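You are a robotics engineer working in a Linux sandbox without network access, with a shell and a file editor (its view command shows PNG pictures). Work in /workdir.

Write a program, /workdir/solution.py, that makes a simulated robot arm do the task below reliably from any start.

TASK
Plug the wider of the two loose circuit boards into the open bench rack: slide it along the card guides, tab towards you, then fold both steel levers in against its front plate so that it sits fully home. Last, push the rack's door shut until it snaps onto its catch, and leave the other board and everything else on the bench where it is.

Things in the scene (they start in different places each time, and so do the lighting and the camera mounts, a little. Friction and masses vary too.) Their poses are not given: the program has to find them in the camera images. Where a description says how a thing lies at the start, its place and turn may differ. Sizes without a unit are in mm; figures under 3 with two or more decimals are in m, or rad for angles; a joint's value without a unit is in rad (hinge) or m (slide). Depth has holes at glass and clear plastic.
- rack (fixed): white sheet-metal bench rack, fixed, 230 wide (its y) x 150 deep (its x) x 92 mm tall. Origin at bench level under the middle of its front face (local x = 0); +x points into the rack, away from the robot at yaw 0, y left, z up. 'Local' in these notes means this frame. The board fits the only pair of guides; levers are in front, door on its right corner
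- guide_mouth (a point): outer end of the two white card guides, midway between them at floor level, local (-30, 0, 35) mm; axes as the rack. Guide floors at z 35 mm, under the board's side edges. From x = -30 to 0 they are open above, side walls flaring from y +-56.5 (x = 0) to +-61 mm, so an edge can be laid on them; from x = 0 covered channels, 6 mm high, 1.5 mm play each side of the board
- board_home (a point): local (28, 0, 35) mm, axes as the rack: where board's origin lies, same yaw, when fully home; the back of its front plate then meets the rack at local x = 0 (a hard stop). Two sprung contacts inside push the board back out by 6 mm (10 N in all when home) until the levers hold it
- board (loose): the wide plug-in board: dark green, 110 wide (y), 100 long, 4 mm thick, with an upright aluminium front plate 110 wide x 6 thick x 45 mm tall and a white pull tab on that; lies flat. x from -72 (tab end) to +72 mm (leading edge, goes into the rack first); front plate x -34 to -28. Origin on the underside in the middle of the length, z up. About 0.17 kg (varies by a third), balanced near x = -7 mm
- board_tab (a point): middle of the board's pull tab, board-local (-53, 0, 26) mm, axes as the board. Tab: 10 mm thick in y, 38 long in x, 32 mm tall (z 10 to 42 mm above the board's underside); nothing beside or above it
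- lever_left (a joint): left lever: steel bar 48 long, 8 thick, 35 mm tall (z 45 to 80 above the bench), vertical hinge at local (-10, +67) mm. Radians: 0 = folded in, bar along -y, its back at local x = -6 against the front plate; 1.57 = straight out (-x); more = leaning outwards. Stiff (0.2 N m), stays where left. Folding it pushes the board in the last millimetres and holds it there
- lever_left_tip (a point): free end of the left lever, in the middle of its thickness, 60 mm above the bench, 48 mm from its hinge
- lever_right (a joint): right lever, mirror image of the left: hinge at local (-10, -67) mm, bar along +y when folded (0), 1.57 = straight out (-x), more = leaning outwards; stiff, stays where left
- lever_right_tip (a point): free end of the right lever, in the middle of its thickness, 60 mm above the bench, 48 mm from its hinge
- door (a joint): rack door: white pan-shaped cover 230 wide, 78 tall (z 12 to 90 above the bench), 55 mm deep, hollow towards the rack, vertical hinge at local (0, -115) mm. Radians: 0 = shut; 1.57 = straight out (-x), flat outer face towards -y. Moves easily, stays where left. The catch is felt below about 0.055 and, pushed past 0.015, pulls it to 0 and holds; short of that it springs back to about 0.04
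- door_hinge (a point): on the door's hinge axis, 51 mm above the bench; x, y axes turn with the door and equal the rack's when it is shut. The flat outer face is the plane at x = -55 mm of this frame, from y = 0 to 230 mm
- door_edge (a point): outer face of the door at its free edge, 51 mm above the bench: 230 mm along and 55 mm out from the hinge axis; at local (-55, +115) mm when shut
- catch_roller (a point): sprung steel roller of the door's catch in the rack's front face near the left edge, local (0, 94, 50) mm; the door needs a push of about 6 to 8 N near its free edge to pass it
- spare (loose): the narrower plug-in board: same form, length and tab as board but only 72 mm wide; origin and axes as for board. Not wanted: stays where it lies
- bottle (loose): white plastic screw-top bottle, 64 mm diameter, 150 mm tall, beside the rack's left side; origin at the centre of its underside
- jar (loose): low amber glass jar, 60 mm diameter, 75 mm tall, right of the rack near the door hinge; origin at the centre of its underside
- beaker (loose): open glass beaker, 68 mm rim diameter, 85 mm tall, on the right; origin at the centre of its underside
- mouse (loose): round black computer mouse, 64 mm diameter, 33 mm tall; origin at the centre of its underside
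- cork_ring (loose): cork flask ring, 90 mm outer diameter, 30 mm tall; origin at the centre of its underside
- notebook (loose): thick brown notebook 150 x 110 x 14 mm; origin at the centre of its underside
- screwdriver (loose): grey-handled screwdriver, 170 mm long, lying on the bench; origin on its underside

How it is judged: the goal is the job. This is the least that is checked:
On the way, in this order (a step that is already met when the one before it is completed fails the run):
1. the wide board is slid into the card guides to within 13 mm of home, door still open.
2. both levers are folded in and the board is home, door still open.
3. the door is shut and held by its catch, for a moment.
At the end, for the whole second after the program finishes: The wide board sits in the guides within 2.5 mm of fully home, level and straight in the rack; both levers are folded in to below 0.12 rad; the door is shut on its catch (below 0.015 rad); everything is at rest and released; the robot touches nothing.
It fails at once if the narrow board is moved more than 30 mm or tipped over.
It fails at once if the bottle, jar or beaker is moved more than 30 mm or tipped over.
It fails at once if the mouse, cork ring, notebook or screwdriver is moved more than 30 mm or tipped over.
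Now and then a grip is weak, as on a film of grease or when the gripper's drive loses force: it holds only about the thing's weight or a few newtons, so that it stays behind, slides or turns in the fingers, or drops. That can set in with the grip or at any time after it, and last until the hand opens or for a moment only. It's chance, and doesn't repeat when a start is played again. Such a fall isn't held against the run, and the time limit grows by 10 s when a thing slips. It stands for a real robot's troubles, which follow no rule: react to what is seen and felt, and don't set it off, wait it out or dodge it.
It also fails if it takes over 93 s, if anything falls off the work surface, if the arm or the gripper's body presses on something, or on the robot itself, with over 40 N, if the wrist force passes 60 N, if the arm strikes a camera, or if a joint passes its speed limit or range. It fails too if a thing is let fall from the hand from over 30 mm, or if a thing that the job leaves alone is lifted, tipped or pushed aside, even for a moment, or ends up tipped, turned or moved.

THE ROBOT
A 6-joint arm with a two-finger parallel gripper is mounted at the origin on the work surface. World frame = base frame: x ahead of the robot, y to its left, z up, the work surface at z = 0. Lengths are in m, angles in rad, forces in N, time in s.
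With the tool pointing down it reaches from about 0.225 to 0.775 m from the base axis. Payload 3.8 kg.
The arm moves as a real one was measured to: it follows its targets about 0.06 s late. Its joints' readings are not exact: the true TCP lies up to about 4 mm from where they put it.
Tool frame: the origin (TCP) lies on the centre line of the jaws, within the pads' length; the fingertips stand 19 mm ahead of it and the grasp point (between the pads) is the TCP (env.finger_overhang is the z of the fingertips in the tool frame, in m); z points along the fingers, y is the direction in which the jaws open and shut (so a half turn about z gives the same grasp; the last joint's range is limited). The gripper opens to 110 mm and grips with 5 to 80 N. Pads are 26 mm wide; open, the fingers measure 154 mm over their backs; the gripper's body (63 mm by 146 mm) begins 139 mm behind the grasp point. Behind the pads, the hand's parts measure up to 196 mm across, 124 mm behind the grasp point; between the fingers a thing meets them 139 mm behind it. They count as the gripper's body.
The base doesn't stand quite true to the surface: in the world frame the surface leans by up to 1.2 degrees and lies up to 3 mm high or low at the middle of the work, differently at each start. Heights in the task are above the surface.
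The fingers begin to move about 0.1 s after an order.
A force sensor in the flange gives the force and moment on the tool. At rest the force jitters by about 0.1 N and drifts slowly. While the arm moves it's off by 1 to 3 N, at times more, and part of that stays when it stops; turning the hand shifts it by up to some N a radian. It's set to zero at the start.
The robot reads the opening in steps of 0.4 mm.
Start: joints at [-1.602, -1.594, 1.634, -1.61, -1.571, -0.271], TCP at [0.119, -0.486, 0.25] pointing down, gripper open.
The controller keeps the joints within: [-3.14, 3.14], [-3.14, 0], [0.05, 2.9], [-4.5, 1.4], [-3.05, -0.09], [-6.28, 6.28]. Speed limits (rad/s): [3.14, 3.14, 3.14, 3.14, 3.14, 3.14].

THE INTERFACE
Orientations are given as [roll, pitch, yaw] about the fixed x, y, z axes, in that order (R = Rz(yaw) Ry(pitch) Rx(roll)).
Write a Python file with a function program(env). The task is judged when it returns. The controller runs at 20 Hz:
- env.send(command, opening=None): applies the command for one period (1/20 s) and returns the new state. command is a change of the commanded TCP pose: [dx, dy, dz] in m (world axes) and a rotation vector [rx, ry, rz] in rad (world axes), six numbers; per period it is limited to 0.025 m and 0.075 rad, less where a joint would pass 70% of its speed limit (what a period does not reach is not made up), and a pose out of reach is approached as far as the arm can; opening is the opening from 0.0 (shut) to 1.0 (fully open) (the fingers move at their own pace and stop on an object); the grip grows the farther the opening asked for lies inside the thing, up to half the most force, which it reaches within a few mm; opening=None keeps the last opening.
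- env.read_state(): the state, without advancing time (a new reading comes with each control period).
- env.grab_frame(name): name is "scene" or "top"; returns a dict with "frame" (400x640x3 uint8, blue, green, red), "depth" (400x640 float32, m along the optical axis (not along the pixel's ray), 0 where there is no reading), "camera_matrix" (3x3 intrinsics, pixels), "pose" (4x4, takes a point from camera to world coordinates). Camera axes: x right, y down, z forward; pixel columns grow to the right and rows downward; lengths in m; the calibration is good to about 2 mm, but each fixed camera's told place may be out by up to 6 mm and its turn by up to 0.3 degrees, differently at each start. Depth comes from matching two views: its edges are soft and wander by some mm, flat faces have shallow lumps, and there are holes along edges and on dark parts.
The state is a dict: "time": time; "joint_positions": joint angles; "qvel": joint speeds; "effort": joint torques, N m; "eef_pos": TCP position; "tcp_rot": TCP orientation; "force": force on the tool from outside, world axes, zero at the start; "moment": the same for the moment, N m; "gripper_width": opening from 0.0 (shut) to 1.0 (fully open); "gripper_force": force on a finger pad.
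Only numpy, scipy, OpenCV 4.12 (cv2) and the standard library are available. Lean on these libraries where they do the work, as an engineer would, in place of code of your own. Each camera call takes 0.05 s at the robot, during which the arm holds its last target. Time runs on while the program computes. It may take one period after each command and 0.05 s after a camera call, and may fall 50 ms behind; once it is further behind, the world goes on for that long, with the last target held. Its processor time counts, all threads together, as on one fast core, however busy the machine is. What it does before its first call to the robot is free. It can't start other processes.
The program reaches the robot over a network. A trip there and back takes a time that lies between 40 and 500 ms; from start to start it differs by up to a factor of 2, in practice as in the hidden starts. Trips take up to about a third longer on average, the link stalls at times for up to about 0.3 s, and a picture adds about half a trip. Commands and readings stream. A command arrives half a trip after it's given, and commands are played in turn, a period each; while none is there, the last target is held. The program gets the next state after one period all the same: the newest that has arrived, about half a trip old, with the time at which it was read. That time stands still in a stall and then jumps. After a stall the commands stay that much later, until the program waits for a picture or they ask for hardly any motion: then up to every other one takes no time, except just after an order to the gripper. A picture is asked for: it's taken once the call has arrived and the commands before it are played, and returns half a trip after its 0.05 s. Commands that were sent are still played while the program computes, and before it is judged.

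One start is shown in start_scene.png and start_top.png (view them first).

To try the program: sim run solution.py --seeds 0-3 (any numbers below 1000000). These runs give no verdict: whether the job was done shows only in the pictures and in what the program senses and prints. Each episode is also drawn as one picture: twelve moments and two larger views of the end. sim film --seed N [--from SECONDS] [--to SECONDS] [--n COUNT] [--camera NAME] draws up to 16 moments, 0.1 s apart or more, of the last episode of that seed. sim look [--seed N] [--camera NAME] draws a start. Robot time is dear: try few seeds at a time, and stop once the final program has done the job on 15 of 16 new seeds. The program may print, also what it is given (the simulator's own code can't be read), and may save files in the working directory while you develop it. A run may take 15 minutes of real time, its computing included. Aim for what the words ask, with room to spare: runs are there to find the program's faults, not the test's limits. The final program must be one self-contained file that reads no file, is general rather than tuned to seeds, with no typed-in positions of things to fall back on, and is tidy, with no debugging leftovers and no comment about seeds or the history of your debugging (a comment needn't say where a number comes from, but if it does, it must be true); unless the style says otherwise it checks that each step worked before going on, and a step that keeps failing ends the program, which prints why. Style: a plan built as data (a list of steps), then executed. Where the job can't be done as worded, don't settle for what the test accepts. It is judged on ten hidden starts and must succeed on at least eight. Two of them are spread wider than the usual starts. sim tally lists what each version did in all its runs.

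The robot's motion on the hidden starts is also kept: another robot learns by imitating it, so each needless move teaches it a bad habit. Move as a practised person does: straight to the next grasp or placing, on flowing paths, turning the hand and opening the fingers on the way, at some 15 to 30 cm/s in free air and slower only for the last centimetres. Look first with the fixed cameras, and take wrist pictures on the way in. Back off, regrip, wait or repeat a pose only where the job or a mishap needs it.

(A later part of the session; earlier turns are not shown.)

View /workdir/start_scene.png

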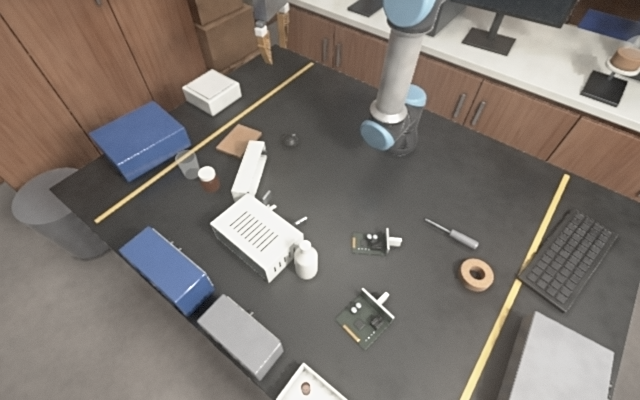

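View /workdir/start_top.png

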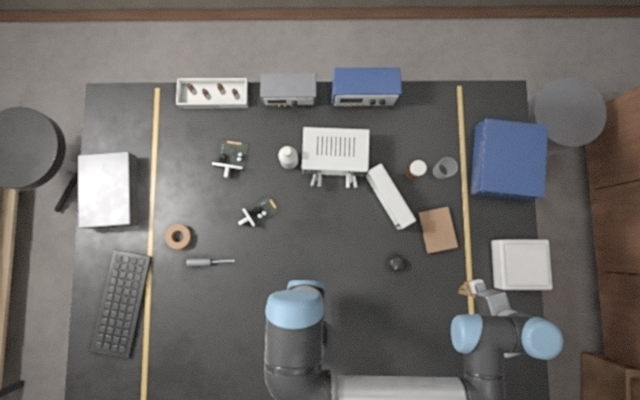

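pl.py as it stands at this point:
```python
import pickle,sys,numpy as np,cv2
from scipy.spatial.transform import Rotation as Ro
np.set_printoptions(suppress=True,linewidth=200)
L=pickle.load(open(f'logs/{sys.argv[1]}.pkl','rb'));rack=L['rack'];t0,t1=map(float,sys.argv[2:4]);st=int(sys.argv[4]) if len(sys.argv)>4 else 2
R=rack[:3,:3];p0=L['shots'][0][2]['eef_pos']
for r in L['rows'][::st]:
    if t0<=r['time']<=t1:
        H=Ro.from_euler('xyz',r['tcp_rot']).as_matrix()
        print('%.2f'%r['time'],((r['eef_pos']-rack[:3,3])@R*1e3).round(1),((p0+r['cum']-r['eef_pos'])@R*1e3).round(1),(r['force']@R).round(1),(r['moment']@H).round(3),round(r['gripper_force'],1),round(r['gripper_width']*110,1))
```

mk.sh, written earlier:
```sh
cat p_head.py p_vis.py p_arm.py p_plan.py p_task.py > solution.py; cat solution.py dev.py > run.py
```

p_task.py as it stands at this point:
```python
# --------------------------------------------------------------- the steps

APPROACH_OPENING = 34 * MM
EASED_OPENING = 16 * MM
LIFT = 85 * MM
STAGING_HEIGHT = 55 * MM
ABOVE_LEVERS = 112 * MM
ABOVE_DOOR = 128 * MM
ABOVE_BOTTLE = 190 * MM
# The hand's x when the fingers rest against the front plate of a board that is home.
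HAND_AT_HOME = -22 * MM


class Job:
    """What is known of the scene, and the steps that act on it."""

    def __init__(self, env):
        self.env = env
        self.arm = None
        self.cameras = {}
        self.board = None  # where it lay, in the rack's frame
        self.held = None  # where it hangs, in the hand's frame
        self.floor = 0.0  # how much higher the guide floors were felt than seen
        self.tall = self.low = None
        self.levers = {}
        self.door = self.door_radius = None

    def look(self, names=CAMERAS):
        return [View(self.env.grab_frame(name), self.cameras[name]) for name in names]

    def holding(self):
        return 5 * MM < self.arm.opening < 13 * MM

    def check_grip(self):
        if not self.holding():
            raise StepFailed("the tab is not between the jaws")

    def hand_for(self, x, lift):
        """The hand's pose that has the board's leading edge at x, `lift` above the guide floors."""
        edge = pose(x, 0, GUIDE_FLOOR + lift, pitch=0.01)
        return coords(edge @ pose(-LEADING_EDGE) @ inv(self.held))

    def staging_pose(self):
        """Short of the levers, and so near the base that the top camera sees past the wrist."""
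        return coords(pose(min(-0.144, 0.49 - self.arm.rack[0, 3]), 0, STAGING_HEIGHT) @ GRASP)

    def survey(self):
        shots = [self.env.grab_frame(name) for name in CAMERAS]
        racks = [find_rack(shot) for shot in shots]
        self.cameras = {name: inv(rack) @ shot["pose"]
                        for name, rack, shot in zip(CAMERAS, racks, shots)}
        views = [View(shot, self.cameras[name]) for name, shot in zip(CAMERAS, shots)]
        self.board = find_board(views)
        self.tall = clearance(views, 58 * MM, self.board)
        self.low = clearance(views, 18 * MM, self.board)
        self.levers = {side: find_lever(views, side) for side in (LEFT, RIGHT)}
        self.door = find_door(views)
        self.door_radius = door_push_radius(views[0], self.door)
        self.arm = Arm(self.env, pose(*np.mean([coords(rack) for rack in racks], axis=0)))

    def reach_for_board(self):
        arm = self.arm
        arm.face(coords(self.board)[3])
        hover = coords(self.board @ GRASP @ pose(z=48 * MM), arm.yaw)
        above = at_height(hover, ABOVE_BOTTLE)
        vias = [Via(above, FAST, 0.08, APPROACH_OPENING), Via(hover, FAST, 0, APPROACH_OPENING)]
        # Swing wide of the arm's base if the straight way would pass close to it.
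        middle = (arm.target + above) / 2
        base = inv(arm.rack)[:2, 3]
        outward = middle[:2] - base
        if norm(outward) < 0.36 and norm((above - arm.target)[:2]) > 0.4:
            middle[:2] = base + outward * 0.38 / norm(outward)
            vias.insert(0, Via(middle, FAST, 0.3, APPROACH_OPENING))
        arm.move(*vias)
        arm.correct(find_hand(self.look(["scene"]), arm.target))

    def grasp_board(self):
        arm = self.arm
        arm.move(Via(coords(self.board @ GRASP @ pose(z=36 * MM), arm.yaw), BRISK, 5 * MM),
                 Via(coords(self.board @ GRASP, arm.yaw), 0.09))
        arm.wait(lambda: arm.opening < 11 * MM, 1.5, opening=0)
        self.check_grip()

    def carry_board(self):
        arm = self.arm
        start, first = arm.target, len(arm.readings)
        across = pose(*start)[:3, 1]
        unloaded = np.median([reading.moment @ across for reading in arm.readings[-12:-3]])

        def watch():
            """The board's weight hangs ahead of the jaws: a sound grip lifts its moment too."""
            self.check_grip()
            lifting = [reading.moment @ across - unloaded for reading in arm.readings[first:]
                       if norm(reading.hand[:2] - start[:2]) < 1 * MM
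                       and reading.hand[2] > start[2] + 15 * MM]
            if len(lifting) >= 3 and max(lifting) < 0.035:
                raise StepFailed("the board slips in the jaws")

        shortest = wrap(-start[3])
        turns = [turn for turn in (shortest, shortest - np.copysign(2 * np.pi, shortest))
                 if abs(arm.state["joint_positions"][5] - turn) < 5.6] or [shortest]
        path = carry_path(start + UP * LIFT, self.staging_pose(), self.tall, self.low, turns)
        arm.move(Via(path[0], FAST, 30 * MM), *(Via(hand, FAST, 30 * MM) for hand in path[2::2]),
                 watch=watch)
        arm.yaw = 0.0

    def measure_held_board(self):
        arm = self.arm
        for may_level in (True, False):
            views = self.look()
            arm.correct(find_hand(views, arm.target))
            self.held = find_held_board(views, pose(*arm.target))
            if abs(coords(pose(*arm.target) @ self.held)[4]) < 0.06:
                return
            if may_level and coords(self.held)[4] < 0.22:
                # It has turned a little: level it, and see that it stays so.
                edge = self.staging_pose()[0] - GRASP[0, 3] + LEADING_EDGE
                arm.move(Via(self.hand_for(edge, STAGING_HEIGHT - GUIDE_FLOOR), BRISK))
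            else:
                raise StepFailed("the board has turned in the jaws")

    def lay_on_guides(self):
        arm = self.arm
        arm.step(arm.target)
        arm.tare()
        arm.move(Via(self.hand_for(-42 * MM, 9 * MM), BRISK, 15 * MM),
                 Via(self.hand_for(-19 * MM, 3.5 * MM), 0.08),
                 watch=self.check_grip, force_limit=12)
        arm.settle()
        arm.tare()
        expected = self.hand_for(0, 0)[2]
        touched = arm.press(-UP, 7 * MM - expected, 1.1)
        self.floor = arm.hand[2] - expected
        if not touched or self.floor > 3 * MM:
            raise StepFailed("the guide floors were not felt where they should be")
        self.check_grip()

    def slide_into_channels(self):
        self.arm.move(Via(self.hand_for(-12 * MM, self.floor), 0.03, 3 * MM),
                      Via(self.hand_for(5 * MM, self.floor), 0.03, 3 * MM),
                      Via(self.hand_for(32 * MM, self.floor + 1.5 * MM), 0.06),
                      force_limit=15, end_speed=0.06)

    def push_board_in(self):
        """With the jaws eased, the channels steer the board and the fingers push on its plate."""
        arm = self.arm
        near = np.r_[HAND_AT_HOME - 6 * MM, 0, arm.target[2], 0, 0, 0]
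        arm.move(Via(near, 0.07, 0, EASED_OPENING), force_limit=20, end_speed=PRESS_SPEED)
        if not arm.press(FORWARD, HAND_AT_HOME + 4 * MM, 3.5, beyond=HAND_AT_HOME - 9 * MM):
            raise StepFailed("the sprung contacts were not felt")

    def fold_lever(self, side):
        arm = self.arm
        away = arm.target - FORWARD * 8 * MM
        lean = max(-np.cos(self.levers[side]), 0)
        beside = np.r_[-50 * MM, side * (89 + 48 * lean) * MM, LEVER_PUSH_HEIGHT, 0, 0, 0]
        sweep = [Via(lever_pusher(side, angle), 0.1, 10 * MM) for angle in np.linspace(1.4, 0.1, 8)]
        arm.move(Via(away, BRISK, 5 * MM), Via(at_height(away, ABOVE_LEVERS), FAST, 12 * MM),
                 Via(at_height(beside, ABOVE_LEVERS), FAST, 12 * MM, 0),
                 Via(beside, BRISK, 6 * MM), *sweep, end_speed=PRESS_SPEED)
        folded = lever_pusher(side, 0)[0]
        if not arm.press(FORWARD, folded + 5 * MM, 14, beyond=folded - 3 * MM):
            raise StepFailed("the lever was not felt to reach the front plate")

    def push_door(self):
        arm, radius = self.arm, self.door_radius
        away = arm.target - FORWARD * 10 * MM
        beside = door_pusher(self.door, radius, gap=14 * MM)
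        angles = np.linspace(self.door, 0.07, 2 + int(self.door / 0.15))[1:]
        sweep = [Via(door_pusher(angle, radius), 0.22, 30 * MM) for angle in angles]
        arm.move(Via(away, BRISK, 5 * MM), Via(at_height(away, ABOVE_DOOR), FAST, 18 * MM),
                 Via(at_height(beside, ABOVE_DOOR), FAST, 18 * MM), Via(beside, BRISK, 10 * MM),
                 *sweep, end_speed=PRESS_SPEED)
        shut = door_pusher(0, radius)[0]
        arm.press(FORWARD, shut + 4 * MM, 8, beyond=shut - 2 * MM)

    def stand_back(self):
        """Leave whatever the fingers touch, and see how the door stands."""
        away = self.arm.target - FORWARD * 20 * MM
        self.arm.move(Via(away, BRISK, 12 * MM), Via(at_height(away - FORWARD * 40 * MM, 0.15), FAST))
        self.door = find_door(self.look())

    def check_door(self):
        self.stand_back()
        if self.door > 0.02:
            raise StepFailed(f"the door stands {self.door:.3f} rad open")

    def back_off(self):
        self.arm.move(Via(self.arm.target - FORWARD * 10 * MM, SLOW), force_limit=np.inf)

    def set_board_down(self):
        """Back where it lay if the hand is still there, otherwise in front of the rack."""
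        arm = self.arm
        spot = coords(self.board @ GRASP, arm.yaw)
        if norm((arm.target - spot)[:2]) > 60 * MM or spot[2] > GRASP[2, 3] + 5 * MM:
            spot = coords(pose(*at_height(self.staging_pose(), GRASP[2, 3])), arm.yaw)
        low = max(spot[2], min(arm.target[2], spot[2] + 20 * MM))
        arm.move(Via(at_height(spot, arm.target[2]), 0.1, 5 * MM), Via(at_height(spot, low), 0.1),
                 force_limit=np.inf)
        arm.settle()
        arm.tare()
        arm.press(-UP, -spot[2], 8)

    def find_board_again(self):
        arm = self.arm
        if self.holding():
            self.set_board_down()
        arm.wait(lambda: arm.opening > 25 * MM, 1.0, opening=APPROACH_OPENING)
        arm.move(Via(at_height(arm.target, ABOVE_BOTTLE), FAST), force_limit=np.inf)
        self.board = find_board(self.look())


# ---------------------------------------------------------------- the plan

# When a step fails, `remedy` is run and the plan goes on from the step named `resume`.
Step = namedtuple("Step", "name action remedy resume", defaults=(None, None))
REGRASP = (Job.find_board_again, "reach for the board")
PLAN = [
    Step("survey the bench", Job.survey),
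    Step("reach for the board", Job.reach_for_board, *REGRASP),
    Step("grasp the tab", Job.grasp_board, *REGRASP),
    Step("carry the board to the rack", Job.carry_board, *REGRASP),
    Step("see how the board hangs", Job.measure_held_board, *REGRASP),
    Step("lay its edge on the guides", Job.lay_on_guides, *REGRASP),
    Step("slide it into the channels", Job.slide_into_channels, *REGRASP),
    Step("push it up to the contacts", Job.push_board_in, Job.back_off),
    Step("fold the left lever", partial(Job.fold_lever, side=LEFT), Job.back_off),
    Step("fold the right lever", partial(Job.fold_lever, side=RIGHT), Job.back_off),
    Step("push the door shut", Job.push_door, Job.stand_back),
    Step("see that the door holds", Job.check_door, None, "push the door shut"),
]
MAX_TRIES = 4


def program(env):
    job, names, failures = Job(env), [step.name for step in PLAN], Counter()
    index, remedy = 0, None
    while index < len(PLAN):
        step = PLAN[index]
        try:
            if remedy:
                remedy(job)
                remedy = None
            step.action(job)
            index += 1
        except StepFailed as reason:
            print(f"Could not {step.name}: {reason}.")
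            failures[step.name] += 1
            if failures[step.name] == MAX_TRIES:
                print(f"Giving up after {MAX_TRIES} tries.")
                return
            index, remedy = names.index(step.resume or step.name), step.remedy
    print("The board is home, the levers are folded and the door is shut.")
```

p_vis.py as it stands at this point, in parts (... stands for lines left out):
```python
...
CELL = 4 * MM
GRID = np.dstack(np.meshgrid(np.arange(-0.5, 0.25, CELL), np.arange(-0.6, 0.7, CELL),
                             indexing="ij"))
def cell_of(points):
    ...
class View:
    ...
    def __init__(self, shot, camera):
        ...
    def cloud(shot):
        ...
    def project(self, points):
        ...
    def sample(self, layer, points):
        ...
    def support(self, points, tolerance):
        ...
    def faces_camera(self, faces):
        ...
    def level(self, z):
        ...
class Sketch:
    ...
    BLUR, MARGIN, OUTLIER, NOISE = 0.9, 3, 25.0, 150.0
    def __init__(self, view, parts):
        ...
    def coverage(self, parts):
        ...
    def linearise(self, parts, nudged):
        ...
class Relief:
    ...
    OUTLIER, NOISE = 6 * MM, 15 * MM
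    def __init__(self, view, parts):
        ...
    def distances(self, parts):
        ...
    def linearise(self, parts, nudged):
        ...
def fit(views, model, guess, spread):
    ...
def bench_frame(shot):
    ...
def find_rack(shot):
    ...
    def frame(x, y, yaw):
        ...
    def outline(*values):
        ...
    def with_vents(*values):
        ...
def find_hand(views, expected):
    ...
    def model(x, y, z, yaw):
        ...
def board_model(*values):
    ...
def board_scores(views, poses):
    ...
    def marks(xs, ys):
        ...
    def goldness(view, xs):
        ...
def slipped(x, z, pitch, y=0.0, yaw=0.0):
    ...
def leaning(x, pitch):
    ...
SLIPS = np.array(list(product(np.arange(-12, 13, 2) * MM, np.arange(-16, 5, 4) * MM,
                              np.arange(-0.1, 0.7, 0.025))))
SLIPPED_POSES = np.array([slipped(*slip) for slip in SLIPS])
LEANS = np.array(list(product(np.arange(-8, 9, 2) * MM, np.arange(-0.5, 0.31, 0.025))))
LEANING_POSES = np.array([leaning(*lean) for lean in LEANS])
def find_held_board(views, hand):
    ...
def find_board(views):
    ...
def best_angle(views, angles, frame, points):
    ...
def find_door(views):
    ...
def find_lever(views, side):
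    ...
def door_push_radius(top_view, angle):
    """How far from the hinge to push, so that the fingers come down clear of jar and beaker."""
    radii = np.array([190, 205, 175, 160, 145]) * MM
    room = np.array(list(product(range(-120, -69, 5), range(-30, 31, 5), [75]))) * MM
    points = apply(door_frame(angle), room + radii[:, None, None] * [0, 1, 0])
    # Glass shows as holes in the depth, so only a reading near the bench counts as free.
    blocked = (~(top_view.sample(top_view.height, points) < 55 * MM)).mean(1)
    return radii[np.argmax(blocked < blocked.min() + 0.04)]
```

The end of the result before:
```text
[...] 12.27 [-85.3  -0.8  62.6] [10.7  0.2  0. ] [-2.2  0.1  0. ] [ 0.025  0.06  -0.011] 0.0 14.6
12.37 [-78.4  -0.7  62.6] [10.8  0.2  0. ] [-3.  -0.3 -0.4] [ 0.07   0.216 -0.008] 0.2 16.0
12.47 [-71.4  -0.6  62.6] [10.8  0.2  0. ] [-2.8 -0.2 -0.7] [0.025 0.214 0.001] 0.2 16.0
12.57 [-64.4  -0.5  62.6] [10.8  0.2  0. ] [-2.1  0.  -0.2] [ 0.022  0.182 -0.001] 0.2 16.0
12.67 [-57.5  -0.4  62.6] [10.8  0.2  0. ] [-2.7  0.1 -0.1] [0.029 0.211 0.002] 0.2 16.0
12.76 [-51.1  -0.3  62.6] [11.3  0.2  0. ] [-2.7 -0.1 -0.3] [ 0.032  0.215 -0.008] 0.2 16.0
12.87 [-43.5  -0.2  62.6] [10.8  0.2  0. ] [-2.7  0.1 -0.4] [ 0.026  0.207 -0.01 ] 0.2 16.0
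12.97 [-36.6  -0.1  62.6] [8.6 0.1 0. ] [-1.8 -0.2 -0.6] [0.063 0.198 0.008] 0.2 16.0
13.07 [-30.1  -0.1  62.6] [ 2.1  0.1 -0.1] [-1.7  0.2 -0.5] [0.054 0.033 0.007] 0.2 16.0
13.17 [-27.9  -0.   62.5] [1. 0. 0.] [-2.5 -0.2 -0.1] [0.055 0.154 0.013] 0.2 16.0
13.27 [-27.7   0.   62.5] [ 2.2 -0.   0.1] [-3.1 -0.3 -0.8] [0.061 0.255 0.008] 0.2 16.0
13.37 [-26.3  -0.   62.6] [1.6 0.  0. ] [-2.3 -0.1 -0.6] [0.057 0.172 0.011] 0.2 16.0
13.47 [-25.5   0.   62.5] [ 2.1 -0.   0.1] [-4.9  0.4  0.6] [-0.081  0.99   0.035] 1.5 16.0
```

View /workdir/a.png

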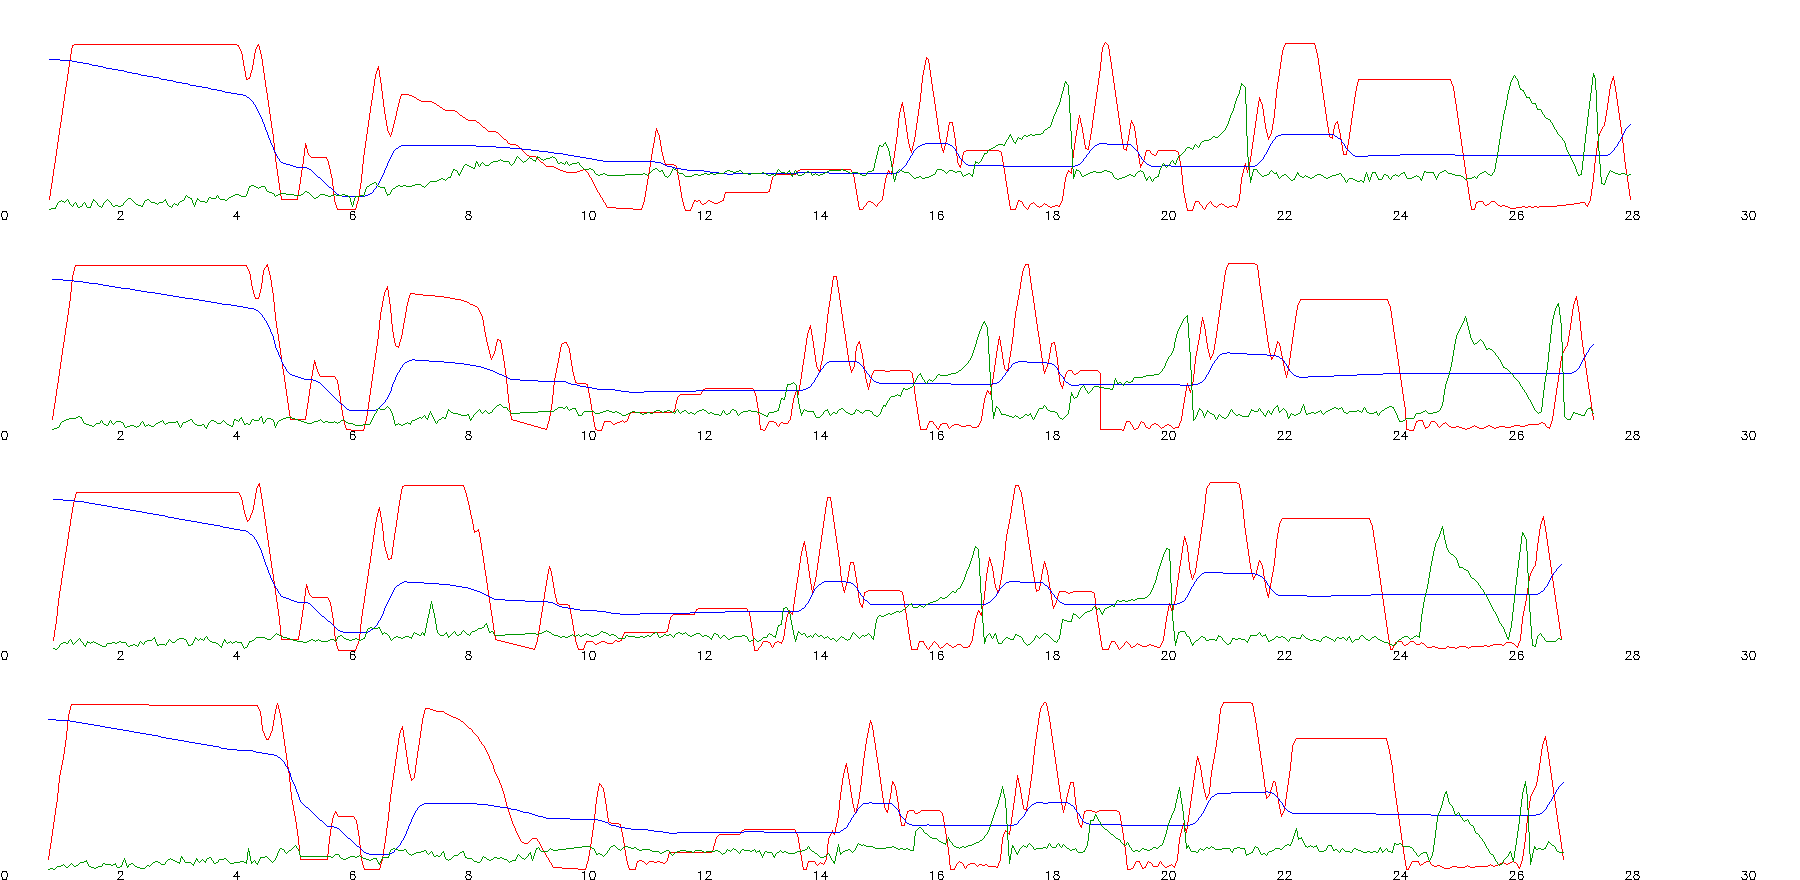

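```bash
cd /workdir; python3 pl.py 272394 7.0 7.7 1; python3 - <<'E'
s=open('p_task.py').read()
s=s.replace('''Via(beside, BRISK, 10 * MM),
                 *sweep, end_speed=PRESS_SPEED)
        shut = door_pusher(0, radius)[0]
''','''Via(beside, BRISK, 10 * MM),
                 *sweep, Via(door_pusher(0.012, radius), 0.025), end_speed=PRESS_SPEED)
        shut = door_pusher(0, radius)[0]
''')
s=s.replace("np.linspace(1.4, 0.1, 8)","np.linspace(1.4, 0.06, 8)")
s=s.replace("touched = arm.press(-UP, 7 * MM - expected, 1.1)","touched = arm.press(-UP, 8 * MM - expected, 1.3, beyond=-1.5 * MM - expected)")
s=s.replace('''        touched = arm.press(''','''        if not arm.press(''').replace('''beyond=-1.5 * MM - expected)
        self.floor = arm.hand[2] - expected
        if not touched or self.floor > 3 * MM:
            raise StepFailed("the guide floors were not felt where they should be")
''','''beyond=-1.5 * MM - expected):
            raise StepFailed("the guide floors were not felt")
        self.floor = arm.hand[2] - expected
''')
open('p_task.py','w').write(s)
v=open('p_vis.py').read().replace("[190, 205, 175, 160, 145]","[205, 190, 175, 160]");open('p_vis.py','w').write(v)
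E
cat > fault.py <<'E'

# key: (step, delay in periods, periods, opening mm)
FAULTS=eval(open('/workdir/faults.txt').read())
CUR=[None,0];ST={'on':None,'done':False,'op':None}
def _wrap(st):
    def a(j): CUR[:]=[st.name,0];return st.action(j)
    return st._replace(action=a)
PLAN[:]=[_wrap(s) for s in PLAN]
_send=Log.send
def send(s,c,opening=None):
    f=FAULTS.get(int(abs(s.shots[0][1]['pose'][0,3])*1e6))
    if opening is not None: ST['op']=opening
    if f and not ST['done']:
        if ST['on'] is None and CUR[0].startswith(f[0]) and CUR[1]>=f[1]: ST['on']=0;DBG('FAULT',f)
        if ST['on'] is not None:
            ST['on']+=1
            if ST['on']>f[2] or ST['op']>.1: ST['done']=True;opening=ST['op']
            else: opening=f[3]/110
    CUR[1]+=1
    return _send(s,c,opening)
Log.send=send
E
echo "{293708:('carry',0,999,9.8),298884:('carry',30,3,9.9),282224:('carry',35,8,12.5),272394:('lay',8,999,9.8),293266:('slide',2,10,12.5)}" > faults.txt
sh mk.sh; cat run.py fault.py > runf.py; sim run runf.py --seeds 0-4
```

```text
7.04 [-120.8  331.7  112.5] [-21.6 -36.   -0.3] [-1.1  0.1 -2.5] [-0.147  0.066 -0.001] 40.0 7.8
7.09 [-127.8  320.3  112.3] [-21.4 -36.4  -0.2] [-0.7  0.6 -2. ] [-0.017  0.141 -0.006] 40.0 7.8
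7.14 [-134.9  308.5  112.1] [-21.1 -36.5  -0.3] [-1.1  0.6 -3.3] [0.001 0.149 0.007] 40.0 7.8
7.19 [-141.9  296.6  112. ] [-20.8 -36.6  -0.3] [-1.9 -0.  -2.5] [ 0.005  0.145 -0.002] 40.0 7.8
7.24 [-148.8  284.7  111.9] [-20.6 -36.7  -0.4] [-1.2  0.3 -2.6] [0.008 0.162 0.002] 40.0 7.8
7.29 [-155.6  272.8  111.8] [-20.3 -36.9  -0.5] [-2.4 -0.1 -2.5] [ 0.017  0.16  -0.007] 40.0 7.8
7.32 [-159.   266.8  111.7] [-23.4 -43.   -0.7] [-2.2 -0.  -2. ] [ 0.051  0.136 -0.004] 40.0 7.8
7.32 [-159.   266.8  111.7] [-29.7 -55.2  -1. ] [-2.2 -0.  -2. ] [ 0.051  0.136 -0.004] 40.0 7.8
7.44 [-174.8  238.3  111.1] [-20.  -39.   -0.8] [-5.9 -7.3 -2.4] [1.43  0.843 0.04 ] 40.0 7.8
7.49 [-176.4  235.2  111.1] [-24.4 -48.2  -1.2] [ 1.6  6.3 -2.5] [-1.157 -0.473 -0.014] 40.0 7.8
7.54 [-179.9  228.3  111.2] [-26.8 -53.7  -1.7] [ 0.5  3.  -1.8] [-0.53  -0.188 -0.016] 40.0 7.8
7.59 [-186.   216.7  110.7] [-26.2 -54.7  -1.8] [-1.8  0.8 -2.2] [-0.054  0.139  0.004] 40.0 7.8
7.64 [-192.4  204.4  110.3] [-25.3 -55.   -1.9] [-2.2  0.2 -2. ] [ 0.004  0.193 -0.008] 40.0 7.8
7.69 [-198.5  192.1  109.9] [-24.3 -55.3  -2.2] [-2.5 -0.2 -2.6] [ 0.014  0.185 -0.008] 40.0 7.8
seed 0: ran (38.96 s, 1.13 s of it while the program computed)
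  peaks (forces smoothed over 0.04 s; joint_speed as a share of its limit): {'wrist_N': 18.8, 'joint_speed': 0.48}
  printed:
      0.76 find_board [-0.201   0.3208  0.     -2.313   0.      0.    ]
      0.82 find_door 1.9356
      0.82 door_push_radius 0.20500000000000002
      5.38 find_hand [0.0004 0.0014 0.0013 0.0068]
      6.42 FAULT ('carry', 0, 999, 9.8)
      10.09 find_hand [ 0.0005  0.0018  0.0002 -0.0056]
      10.22 find_held_board [ 0.002   0.0009 -0.0004  0.0023  0.4747  0.    ]
    Could not see how the board hangs: the board has turned in the jaws.
      12.72 press False at -27.3 limit -27.0 [-1.4  0.   5.4]
      14.68 find_board [-0.1426  0.0012  0.      0.0175  0.      0.    ]
      15.80 find_hand [-0.0001  0.      0.001  -0.0058]
      19.12 find_hand [-0.0002 -0.0001 -0.001  -0.0033]
      19.25 find_held_board [-0.0004  0.0006  0.      0.0091  0.1244  0.    ]
      20.07 find_hand [-0.0007  0.0011  0.0001  0.0089]
      20.20 find_held_board [-0.0002  0.0002  0.0005  0.0037  0.1253  0.    ]
      21.75 press True at -59.8 limit -54.8 [-1.   1.   1.6]
      24.55 press True at -25.8 limit -18.0 [-3.8  0.7  3.6]
      27.95 press True at -28.3 limit -24.5 [-15.5  -1.8   8. ]
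      31.25 press True at -28.3 limit -24.5 [-14.6   2.4   7. ]
      36.35 press True at -67.9 limit -64.0 [-10.   -0.8   5.8]
      37.55 find_door 0.0037
    The board is home, the levers are folded and the door is shut.
    log 293708
seed 1: ran (29.55 s, 0.74 s of it while the program computed)
  peaks (forces smoothed over 0.04 s; joint_speed as a share of its limit): {'wrist_N': 23.6, 'joint_speed': 0.47}
  printed:
      0.72 find_board [0.0768 0.3212 0.     2.1759 0.     0.    ]
      0.79 find_door 2.1065
      0.79 door_push_radius 0.20500000000000002
      5.06 find_hand [-0.0018  0.0082  0.0009 -0.0029]
      7.61 FAULT ('carry', 30, 3, 9.9)
      10.88 find_hand [ 0.0012 -0.0006 -0.0015  0.0031]
      11.02 find_held_board [0.0032 0.0009 0.0004 0.01   0.1737 0.    ]
      11.89 find_hand [-0.0006  0.0002 -0.0004 -0.0057]
      12.03 find_held_board [0.0031 0.0003 0.0001 0.0107 0.1735 0.    ]
      13.53 press True at -60.2 limit -54.6 [-0.8  0.4  1.6]
      16.27 press True at -27.8 limit -18.0 [-5.9 -0.2  4.9]
      19.12 press True at -30.6 limit -24.5 [-17.5   1.1   8.7]
      21.93 press True at -30.5 limit -24.5 [-17.1   0.1   9.2]
      26.98 press True at -69.9 limit -64.0 [-18.5   0.5  11.5]
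      28.15 find_door -0.0031
    The board is home, the levers are folded and the door is shut.
    log 298884
seed 2: ran (33.82 s, 0.82 s of it while the program computed)
  peaks (forces smoothed over 0.04 s; joint_speed as a share of its limit): {'wrist_N': 20.04, 'joint_speed': 0.3}
  printed:
      0.78 find_board [-0.0774  0.3519  0.      1.3838  0.      0.    ]
      0.83 find_door 2.0196
      0.83 door_push_radius 0.20500000000000002
      5.19 find_hand [0.0013 0.005  0.0042 0.0103]
      8.00 FAULT ('carry', 35, 8, 12.5)
    Could not carry the board to the rack: the tab is not between the jaws.
      10.52 find_board [-0.2084  0.0441  0.      0.255   0.      0.    ]
      11.88 find_hand [ 0.0005 -0.0003  0.     -0.0068]
      14.81 find_hand [ 0.0005  0.0014 -0.0017  0.0149]
      14.93 find_held_board [-0.0017  0.0011  0.0001  0.0151  0.0045  0.    ]
      16.52 press True at -60.8 limit -55.2 [-0.5 -0.3  1.7]
      19.57 press True at -25.4 limit -18.0 [-4.1  0.4  2.5]
      22.88 press True at -28.1 limit -24.5 [-15.7  -2.3   6.2]
      26.02 press True at -28.2 limit -24.5 [-15.3   0.7   7.4]
      31.27 press True at -67.3 limit -64.0 [-12.5  -0.9   7.2]
      32.48 find_door 0.0081
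    The board is home, the levers are folded and the door is shut.
    log 282224
seed 3: ran (38.81 s, 1.07 s of it while the program computed)
  peaks (forces smoothed over 0.04 s; joint_speed as a share of its limit): {'wrist_N': 20.85, 'joint_speed': 0.26}
  printed:
      0.82 find_board [-0.0445  0.3702  0.      0.0133  0.      0.    ]
      0.89 find_door 2.0426
      0.89 door_push_radius 0.20500000000000002
      5.11 find_hand [0.0015 0.0013 0.0025 0.0155]
      9.04 find_hand [0.0019 0.0004 0.0008 0.0141]
      9.17 find_held_board [ 0.0008  0.001  -0.0002  0.0127  0.0111  0.    ]
      9.57 FAULT ('lay', 8, 999, 9.8)
      11.17 press False at -55.3 limit -55.5 [-0.5 -0.4  0.6]
    Could not lay its edge on the guides: the guide floors were not felt.
      13.92 press False at -27.1 limit -27.0 [-0.9  0.7  5.1]
      15.90 find_board [-0.1423  0.0012  0.      0.0234  0.      0.    ]
      17.02 find_hand [ 0.0006 -0.0001  0.0015  0.0082]
      20.21 find_hand [-0.0004 -0.0003 -0.0015  0.0079]
      20.32 find_held_board [-0.0006  0.0012 -0.      0.0113  0.0052 -0.    ]
      21.82 press True at -61.0 limit -55.3 [-0.5 -0.2  1.7]
      24.73 press True at -24.5 limit -18.0 [-6.7 -0.5  4. ]
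      27.92 press True at -28.0 limit -24.5 [-15.9  -3.    6.6]
      31.07 press True at -28.0 limit -24.5 [-14.8   1.7   7.1]
      36.23 press True at -67.5 limit -64.0 [-13.    0.3   7.5]
      37.41 find_door 0.0056
    The board is home, the levers are folded and the door is shut.
    log 272394
seed 4: ran (36.82 s, 0.95 s of it while the program computed)
  peaks (forces smoothed over 0.04 s; joint_speed as a share of its limit): {'wrist_N': 55.35, 'joint_speed': 0.47}
  printed:
      0.71 find_board [-0.1085  0.306   0.     -1.8575  0.      0.    ]
      0.78 find_door 2.0819
      0.78 door_push_radius 0.20500000000000002
      5.54 find_hand [-0.0029  0.0013 -0.0014  0.0127]
      9.88 find_hand [-0.001  -0.0008  0.0001  0.008 ]
      10.00 find_held_board [0.0009 0.0011 0.0003 0.0101 0.0037 0.    ]
      11.46 press True at -60.9 limit -55.0 [-0.5 -0.   2.1]
      11.55 FAULT ('slide', 2, 10, 12.5)
    Could not slide it into the channels: it ran into something.
      14.26 find_board [-0.102   0.0023  0.0123  0.0174 -0.3316  0.0017]
      15.66 find_hand [-0.0007 -0.      0.0012  0.0107]
      19.16 find_hand [ 0.0007 -0.     -0.0009  0.0063]
      19.29 find_held_board [-0.0042  0.0011  0.0001  0.0096  0.0333  0.    ]
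      20.74 press True at -61.7 limit -55.3 [-0.7 -0.2  1.6]
      23.38 press True at -26.1 limit -18.0 [-5.6 -0.7  3.5]
      26.28 press True at -29.0 limit -24.5 [-16.7  -0.9   7.2]
      29.23 press True at -29.0 limit -24.5 [-15.4   0.5   6.9]
      34.28 press True at -68.6 limit -64.0 [-9.9 -0.8  6.3]
      35.42 find_door 0.0083
    The board is home, the levers are folded and the door is shut.
    log 293266
seed 0 drawn, picture: /workdir/pics/film_25_0.png
seed 1 drawn, picture: /workdir/pics/film_25_1.png
seed 2 drawn, picture: /workdir/pics/film_25_2.png
seed 3 drawn, picture: /workdir/pics/film_25_3.png
seed 4 drawn, picture: /workdir/pics/film_25_4.png
5 run
```

```bash
cd /workdir; python3 pl.py 293266 11.4 14 1; echo; python3 pl.py 293708 5.7 7.2 1; echo; python3 pl.py 293708 16.2 18.7 1; sim film --seed 4 --from 11.4 --to 17.4 --n 16
```

```text
11.41 [-146.8   -1.2   61.8] [ 0.   0.  -1.7] [ 3.3 -0.2 -0. ] [ 0.053 -0.192  0.04 ] 40.0 7.8
11.46 [-146.7   -1.2   61.2] [ 0.   0.  -1.8] [ 3.6 -0.3  0.6] [ 0.075 -0.212  0.036] 40.0 7.8
11.51 [-146.7   -1.2   60.6] [ 0.8  0.  -1. ] [ 3.7 -0.2  0.8] [ 0.094 -0.23   0.05 ] 40.0 7.8
11.55 [-146.6   -1.2   60. ] [ 2.2  0.  -0.1] [ 3.6 -0.3  1.1] [ 0.096 -0.238  0.03 ] 40.0 7.8
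11.61 [-146.4   -1.2   59.5] [3.4 0.  0.8] [ 2.9 -0.5  1.1] [ 0.119 -0.167  0.05 ] 40.0 7.8
11.66 [-145.5   -1.1   59.7] [ 4. -0.  1.] [3.4 0.1 0.6] [ 0.097 -0.159  0.043] 40.0 7.8
11.70 [-144.4   -1.1   60. ] [ 4.3 -0.   0.9] [ 3.6 -0.4 -0.2] [ 0.089 -0.209  0.055] 40.0 7.8
11.76 [-142.7   -1.2   60.4] [4.  0.  0.7] [ 3.7 -0.1 -0. ] [ 0.046 -0.212  0.045] 21.2 8.5
11.81 [-141.2   -1.2   60.7] [ 4.  -0.   0.4] [ 4.2 -0.5  0.5] [ 0.    -0.198  0.029] 0.0 11.0
11.85 [-140.    -1.2   60.9] [ 4.3 -0.   0.2] [ 4.  -0.9  0.5] [ 0.009 -0.083  0.034] 0.5 12.1
11.90 [-138.6   -1.1   61. ] [ 4.4 -0.   0.1] [ 3.9 -0.8  0.5] [-0.026 -0.227  0.035] 0.0 12.4
11.96 [-136.7   -1.2   61.2] [ 4.1  0.  -0. ] [ 3.8 -0.7  0.6] [ 0.003 -0.185  0.032] 0.0 12.4
12.01 [-135.3   -1.1   61.1] [ 4.2 -0.   0. ] [ 3.3 -0.9  0.4] [0.009 0.035 0.031] 0.3 12.4
12.06 [-133.9   -1.1   61.1] [ 4.2 -0.   0.1] [ 2.8 -0.7  0.3] [0.022 0.102 0.032] 0.4 12.4
12.11 [-132.4   -1.1   61.1] [ 4.2 -0.   0.1] [ 3.  -0.8  0.3] [0.017 0.14  0.027] 0.5 12.4
12.16 [-130.9   -1.1   61.1] [ 4.2 -0.   0.1] [ 2.6 -0.2  0.8] [-0.005  0.182  0.022] 0.6 12.4
12.21 [-129.4   -1.2   61.1] [ 4.2 -0.   0.1] [ 2.3 -0.5  0.5] [0.011 0.194 0.033] 0.6 12.4
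12.25 [-128.3   -1.1   61.1] [ 4.5 -0.   0.1] [0.8 0.7 0.8] [-0.194  0.871  0.03 ] 1.6 12.4
12.30 [-127.3   -1.1   60.9] [ 5.1 -0.1  0.4] [-6.9 -0.9  2.4] [0.046 3.384 0.023] 22.6 5.7
12.36 [-126.6   -1.    60.5] [ 7.1 -0.1  0.9] [-18.6  -1.   11.9] [ 0.196  7.321 -0.007] 44.2 3.2
12.41 [-126.    -1.    60.3] [ 3.  -0.1  0.7] [-29.8  -1.5  19.7] [ 0.422 11.024 -0.012] 47.0 3.6
12.45 [-125.5   -1.    60. ] [-1.1 -0.1  0.5] [-43.4  -2.5  27.8] [ 0.739 15.513 -0.029] 50.2 3.9
12.51 [-125.5   -0.9   59.9] [-1.1 -0.1  0.6] [-37.6  -2.4  29.9] [ 0.679 13.967 -0.02 ] 50.5 3.9
12.56 [-126.7   -0.9   60. ] [ 0.1 -0.1  0.4] [-12.9  -1.7  13.3] [0.39  5.383 0.018] 44.5 3.6
12.60 [-127.3   -0.9   60.3] [ 0.7 -0.1  0.1] [-5.4 -0.9  7. ] [0.221 2.715 0.037] 42.3 2.8
12.66 [-127.3   -0.9   60.4] [ 0.7 -0.1  0. ] [-4.7 -0.6  6.8] [0.119 2.601 0.016] 33.6 3.6
12.71 [-127.4   -0.9   60.3] [ 0.8 -0.1  0.2] [-3.3 -0.3  0.3] [-0.025  2.144  0.027] 3.5 14.6
12.76 [-127.5   -0.9   60.1] [ 0.9 -0.1  0.4] [-2.5 -0.   0.4] [-0.093  1.941  0.034] 3.2 27.0
12.80 [-127.5   -0.9   60.1] [ 0.9 -0.1  1.3] [-2.5 -0.3  0.4] [-0.107  1.932  0.043] 3.2 30.9
12.86 [-127.5   -0.9   60. ] [ 0.9 -0.1  3.7] [-2.6 -0.1  0.5] [-0.102  1.925  0.033] 3.2 33.1
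12.91 [-127.6   -0.9   60.3] [ 0.9 -0.1  7.4] [-1.9 -0.4 -0. ] [-0.096  1.727  0.042] 2.9 33.8
12.96 [-127.5   -0.9   61.5] [ 0.9 -0.1 11.8] [-0.2 -0.4 -0.8] [-0.1    1.084  0.03 ] 1.9 33.8
13.00 [-127.4   -1.    63.8] [ 0.8 -0.1 16.8] [ 1.6 -0.3 -1.9] [-0.006  0.691  0.04 ] 1.3 34.1
13.05 [-127.3   -1.    67.9] [ 0.7 -0.  21.6] [ 1.2 -0.4 -1.6] [0.036 0.586 0.045] 1.1 34.1
13.11 [-127.1   -1.    74.9] [ 0.5 -0.  25.1] [ 4.3 -0.3 -1.5] [ 0.032 -0.241  0.044] 0.0 34.1
13.16 [-126.9   -1.    82.7] [ 0.3 -0.  29.4] [ 4.7 -0.9 -1.8] [ 0.013 -0.223  0.037] 0.0 34.1
13.20 [-126.8   -1.    90.3] [ 0.2  0.  35.1] [ 4.4  0.2 -1.4] [ 0.002 -0.214  0.027] 0.0 34.1
13.25 [-126.8   -1.   100.9] [ 0.2 -0.  37.8] [ 4.1 -0.1 -1.3] [ 0.02  -0.22   0.039] 0.0 34.1
13.30 [-126.8   -1.   113.1] [ 0.2 -0.  37.7] [ 3.7  0.  -0.4] [ 0.012 -0.225  0.03 ] 0.0 34.1
13.36 [-126.6   -1.   128.6] [ 0.  -0.  32.7] [ 2.9 -0.2 -0.3] [ 0.01  -0.239  0.029] 0.0 34.1
13.41 [-126.5   -1.   141.8] [-0.1 -0.  28.4] [3.8 0.1 0.1] [ 0.016 -0.222  0.027] 0.0 34.1
13.45 [-126.4   -1.   151.7] [-0.2 -0.  25.7] [ 4.8 -0.5  1.5] [ 0.013 -0.23   0.026] 0.0 34.1
13.51 [-126.3   -1.   163.8] [-0.3 -0.  19.3] [ 3.9 -0.7  0.7] [ 0.026 -0.217  0.03 ] 0.0 34.1
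13.55 [-126.3   -1.   170.9] [-0.3 -0.  16.1] [ 4.4 -0.8  0.9] [ 0.012 -0.214  0.028] 0.0 34.1
13.60 [-126.4   -1.   178. ] [-0.3 -0.  11.4] [ 3.8 -0.6  0.8] [ 0.012 -0.224  0.031] 0.0 34.1
13.66 [-126.4   -1.   184.3] [-0.2 -0.   6. ] [ 3.6 -0.4  0.9] [ 0.003 -0.211  0.025] 0.0 34.1

5.72 [-164.   364.6   65.2] [ -0.2  -0.4 -13.7] [ 7.4 -4.8  0.6] [-0.352  0.032  0.032] 0.0 34.1
5.78 [-164.2  364.3   60.4] [ -0.   -0.  -13.2] [ 6.5 -4.7  0.1] [-0.311 -0.     0.034] 0.0 34.1
5.83 [-164.2  364.3   56. ] [  0.    0.  -13.1] [ 6.7 -4.5  0.2] [-0.316  0.024  0.052] 0.0 34.1
5.88 [-164.3  364.3   51.8] [  0.   -0.  -13.1] [ 7.  -4.6  0.5] [-0.314  0.051  0.028] 0.0 34.1
5.92 [-164.2  364.3   47.5] [  0.   -0.  -13.1] [ 7.1 -4.3  0.8] [-0.32   0.029  0.026] 0.0 34.1
5.97 [-164.2  364.3   43.2] [  0.   -0.  -12.7] [ 6.8 -4.4  0.8] [-0.316  0.039  0.027] 0.0 34.1
6.03 [-164.2  364.3   39. ] [  0.   -0.  -10.8] [ 6.4 -3.8  0.6] [-0.316  0.028  0.033] 0.0 34.1
6.08 [-164.2  364.3   34.7] [ 0.   0.  -7.4] [ 6.4 -3.7 -0. ] [-0.31   0.039  0.041] 0.0 34.1
6.12 [-164.3  364.2   30.9] [ 0.1  0.  -3.5] [ 6.5 -4.1 -0.9] [-0.312  0.03   0.026] 0.0 34.1
6.17 [-164.3  364.2   28.3] [ 0.1  0.1 -1. ] [ 6.5 -4.3 -0.4] [-0.303  0.026  0.043] 0.0 34.1
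6.22 [-164.4  364.1   27.2] [0.2 0.1 0.2] [ 6.7 -4.8 -0.8] [-0.33   0.026  0.019] 0.0 34.1
6.28 [-164.4  364.2   27.1] [0.1 0.1 0.3] [ 6.7 -4.4  0.1] [-0.323  0.041  0.029] 0.0 34.1
6.33 [-164.3  364.3   27.2] [0.  0.  0.1] [ 6.8 -4.5  0.3] [-0.318  0.054  0.04 ] 0.0 27.4
6.38 [-164.2  364.2   27.3] [-0.  0.  0.] [ 6.5 -3.4 -0. ] [-0.132  0.09   0.032] 0.0 12.1
6.42 [-164.2  364.3   27.4] [-0.1  0.  -0. ] [ 6.8 -4.6  0.3] [-0.496 -0.025  0.022] 40.0 7.8
6.47 [-164.2  364.3   27.4] [-0.1  0.   0.8] [ 6.8 -4.1  0.6] [-0.486  0.042  0.026] 40.0 7.8
6.53 [-164.2  364.3   27.4] [-0.1  0.   3.4] [ 6.9 -4.3  0.2] [-0.477  0.049  0.017] 40.0 7.8
6.58 [-164.2  364.2   27.5] [-0.   0.1  7.5] [ 6.9 -4.3 -0.7] [-0.46   0.089  0.021] 40.0 7.8
6.62 [-164.3  364.1   28.2] [ 0.1  0.1 12.7] [ 6.3 -4.4 -2.6] [-0.317  0.117  0.048] 40.0 7.8
6.67 [-164.5  364.1   30.4] [ 0.3  0.2 18.2] [ 6.5 -4.2 -3.1] [-0.325  0.121  0.036] 12.5 9.2
6.72 [-164.5  364.    34.3] [ 0.3  0.3 23.6] [ 7.  -4.3 -3.1] [-0.318  0.115  0.031] 4.5 9.6
6.78 [-164.5  364.    40.1] [ 0.3  0.2 28.8] [ 6.1 -4.6 -3. ] [-0.265  0.049  0.04 ] 2.6 10.0
6.83 [-164.5  364.1   47.6] [ 0.3  0.2 33.2] [ 7.9 -4.6 -3. ] [-0.512  0.104  0.031] 2.4 10.0
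6.88 [-164.5  364.1   56.8] [-0.2 -0.3 34.3] [ 6.9 -4.4 -2.1] [-0.327  0.05   0.05 ] 2.0 10.0
6.92 [-164.5  364.1   67.6] [-2.1 -2.1 31.7] [ 5.7 -4.1 -1.9] [-0.327  0.052  0.038] 2.0 10.0
6.97 [-164.4  364.1   79.3] [-5.1 -5.2 26. ] [ 6.9 -3.7 -0.4] [-0.329  0.147  0.037] 2.0 10.0
7.03 [-164.7  363.7   90.1] [-9.  -9.  19.4] [ 7.8 -3.9 -0.2] [-0.362  0.304  0.024] 2.0 10.0
7.08 [-166.3  362.1   98.7] [-13.2 -13.1  13.1] [ 7.6 -3.1  0.7] [-0.322  0.337  0.05 ] 2.0 10.0
7.12 [-169.2  359.2  104.9] [-17.2 -17.2   7.3] [ 7.1 -2.9  0.6] [-0.321  0.325  0.037] 2.0 10.0
7.17 [-173.3  355.1  109.2] [-21.2 -21.2   3. ] [ 7.3 -2.2 -0. ] [-0.322  0.406  0.038] 2.0 10.0

16.20 [-198.4    1.3   58.9] [ -0.   -0.  -13.1] [-6.7 -4.7 -0.3] [0.205 0.23  0.053] 0.0 34.1
16.25 [-198.4    1.3   54.6] [  0.   -0.  -13.1] [-6.5 -4.7  0.5] [0.186 0.223 0.054] 0.0 34.1
16.30 [-198.4    1.3   50.4] [ -0.    0.  -13.1] [-6.5 -4.8 -0.1] [0.19  0.202 0.065] 0.0 34.1
16.35 [-198.4    1.3   46.1] [ -0.    0.  -13.1] [-6.9 -4.8  0.4] [0.194 0.23  0.058] 0.0 34.1
16.40 [-198.4    1.3   41.9] [ -0.   -0.  -12.7] [-7.3 -4.9  0.3] [0.189 0.206 0.051] 0.0 34.1
16.45 [-198.4    1.3   37.6] [ -0.    0.  -10.8] [-6.9 -4.6  0.2] [0.178 0.211 0.048] 0.0 34.1
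16.50 [-198.4    1.3   33.4] [ 0.   0.  -7.3] [-6.5 -4.  -0. ] [0.171 0.198 0.042] 0.0 34.1
16.55 [-198.5    1.3   29.6] [ 0.1 -0.  -3.6] [-7.  -3.9 -0.7] [0.178 0.227 0.055] 0.0 34.1
16.60 [-198.5    1.3   27.1] [ 0.2 -0.  -1.1] [-6.9 -4.3 -0.7] [0.181 0.217 0.054] 0.0 34.1
16.65 [-198.6    1.3   26.1] [ 0.2 -0.   0. ] [-7.1 -4.1 -0.5] [0.181 0.222 0.061] 0.0 34.1
16.70 [-198.5    1.3   25.9] [0.2 0.  0.2] [-7.1 -4.  -0. ] [0.181 0.213 0.056] 0.0 34.1
16.75 [-198.4    1.3   26. ] [0.1 0.  0.1] [-7.2 -3.9  0.1] [0.171 0.212 0.051] 0.0 27.4
16.80 [-198.4    1.3   26. ] [ 0. -0.  0.] [-6.8 -4.   0.2] [0.178 0.211 0.053] 0.0 12.1
16.85 [-198.4    1.3   26. ] [0. 0. 0.] [-7.3 -4.   0.4] [0.313 0.281 0.076] 40.0 7.8
16.90 [-198.4    1.3   26.1] [0.  0.  0.9] [-7.  -4.1  0.2] [0.327 0.24  0.064] 40.0 7.8
16.95 [-198.4    1.3   26.1] [0.  0.  3.5] [-7.  -4.3  0.2] [0.327 0.233 0.074] 40.0 7.8
17.00 [-198.4    1.3   26.2] [0.1 0.1 7.8] [-6.6 -4.6 -1. ] [0.357 0.122 0.073] 40.0 7.8
17.05 [-198.6    1.3   27. ] [ 0.2  0.  13.1] [-6.6 -4.2 -2.4] [0.191 0.291 0.051] 40.0 7.8
17.10 [-198.8    1.3   29.3] [ 0.4  0.  18.6] [-6.5 -4.  -2.9] [0.198 0.318 0.041] 40.0 7.8
17.15 [-198.8    1.3   33.4] [ 0.5  0.  24.1] [-7.3 -4.1 -3. ] [0.202 0.318 0.06 ] 40.0 7.8
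17.20 [-198.8    1.3   39.4] [ 0.5 -0.  29.5] [-6.4 -4.7 -3.6] [0.2   0.303 0.045] 40.0 7.8
17.25 [-198.8    1.3   47.1] [ 0.5  0.  33.5] [-7.1 -4.5 -3.1] [0.187 0.32  0.066] 40.0 7.8
17.30 [-198.8    1.3   56.6] [ 0.4 -0.  34. ] [-7.7 -4.1 -3.3] [0.188 0.291 0.051] 40.0 7.8
17.35 [-198.7    1.3   67.7] [-0.1 -0.1 31.1] [-6.6 -4.4 -2.8] [0.193 0.278 0.049] 40.0 7.8
17.40 [-198.4    1.3   79.3] [-2.5 -0.9 25.5] [-7.  -4.3 -0.3] [0.19  0.1   0.047] 17.6 8.9
17.45 [-198.4    1.3   89.5] [-6.5 -2.1 19.1] [-6.7 -4.6 -0.8] [0.178 0.147 0.058] 40.0 7.8
17.50 [-198.7    1.1   98. ] [-12.2  -4.   12.7] [-5.5 -3.7 -0.4] [0.145 0.002 0.054] 40.0 7.8
17.55 [-200.7    0.4  104.3] [-18.2  -5.9   6.6] [-5.3 -3.2 -1. ] [0.132 0.018 0.065] 40.0 7.8
17.60 [-204.6   -0.8  108.3] [-23.9  -7.9   2.4] [-5.3 -3.4 -1.5] [ 0.097 -0.005  0.068] 40.0 7.8
17.65 [-210.4   -2.8  110.4] [-29.4  -9.7  -0. ] [-5.  -3.4 -0.9] [ 0.131 -0.018  0.048] 40.0 7.8
17.70 [-218.3   -5.4  110.9] [-33.5 -11.   -0.9] [-6.1 -3.7 -1.3] [0.115 0.042 0.053] 40.0 7.8
17.75 [-228.    -8.5  110.7] [-34.3 -11.4  -1.4] [-5.6 -3.8 -1.8] [0.124 0.065 0.045] 40.0 7.8
17.80 [-239.1  -12.2  110.4] [-31.9 -10.6  -1.8] [-5.6 -4.  -1. ] [0.155 0.18  0.062] 40.0 7.8
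17.85 [-250.8  -16.1  109.9] [-27.2  -9.1  -2.2] [-7.  -3.6 -2.1] [0.216 0.438 0.047] 40.0 7.8
17.90 [-261.4  -19.6  109.3] [-22.   -7.4  -2.7] [-7.7 -3.6 -1.9] [0.238 0.508 0.053] 40.0 7.8
17.95 [-270.3  -22.5  108.6] [-16.6  -5.6  -3.4] [-8.1 -3.3 -0.6] [0.248 0.49  0.048] 40.0 7.8
18.00 [-277.5  -24.9  107.7] [-10.7  -3.6  -4.3] [-8.3 -3.9 -1.6] [0.236 0.502 0.048] 40.0 7.8
18.05 [-283.   -26.7  106.6] [-3.9 -1.3 -5.2] [-7.9 -4.4 -0.9] [0.265 0.523 0.045] 40.0 7.8
18.10 [-286.5  -27.9  105.2] [ 3.2  1.1 -5.8] [-8.3 -4.9 -1.3] [0.282 0.555 0.052] 40.0 7.8
18.15 [-287.9  -28.4  103.5] [10.   3.3 -6. ] [-8.5 -4.7 -1.5] [0.288 0.632 0.057] 40.0 7.8
18.20 [-286.8  -28.   101.6] [16.   5.3 -6.3] [-8.7 -5.4 -2. ] [0.293 0.598 0.059] 40.0 7.8
18.25 [-283.5  -26.9   99.6] [21.4  7.1 -6.5] [-8.8 -5.3 -1.9] [0.266 0.56  0.056] 40.0 7.8
18.30 [-278.3  -25.1   97.6] [26.6  8.9 -6.9] [-7.2 -4.7 -1.1] [0.265 0.507 0.061] 40.0 7.8
18.35 [-271.3  -22.8   95.5] [31.4 10.5 -7.2] [-8.  -4.6 -1. ] [0.263 0.535 0.056] 40.0 7.8
18.40 [-262.7  -19.9   93.3] [33.4 11.2 -7. ] [-8.  -4.3 -1.3] [0.266 0.514 0.059] 40.0 7.8
18.45 [-252.4  -16.5   91. ] [32.1 10.7 -6.3] [-8.5 -4.5 -1.5] [0.25  0.478 0.055] 40.0 7.8
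18.50 [-241.1  -12.7   88.7] [28.2  9.4 -5.3] [-7.  -4.6 -2. ] [0.182 0.222 0.059] 40.0 7.8
18.55 [-230.4   -9.2   86.5] [23.3  7.8 -4.1] [-6.6 -3.8 -1.5] [0.133 0.097 0.051] 40.0 7.8
18.60 [-221.3   -6.1   84.7] [18.2  6.1 -3.1] [-6.8 -3.5 -2.1] [0.133 0.055 0.046] 40.0 7.8
18.65 [-213.8   -3.6   83.3] [13.1  4.3 -2.1] [-6.1 -3.5 -2.5] [0.124 0.078 0.064] 40.0 7.8
18.70 [-207.9   -1.6   82.2] [ 8.1  2.6 -1.2] [-5.3 -4.2 -2.1] [0.144 0.062 0.054] 40.0 7.8
picture: /workdir/pics/part_0_4.png
```

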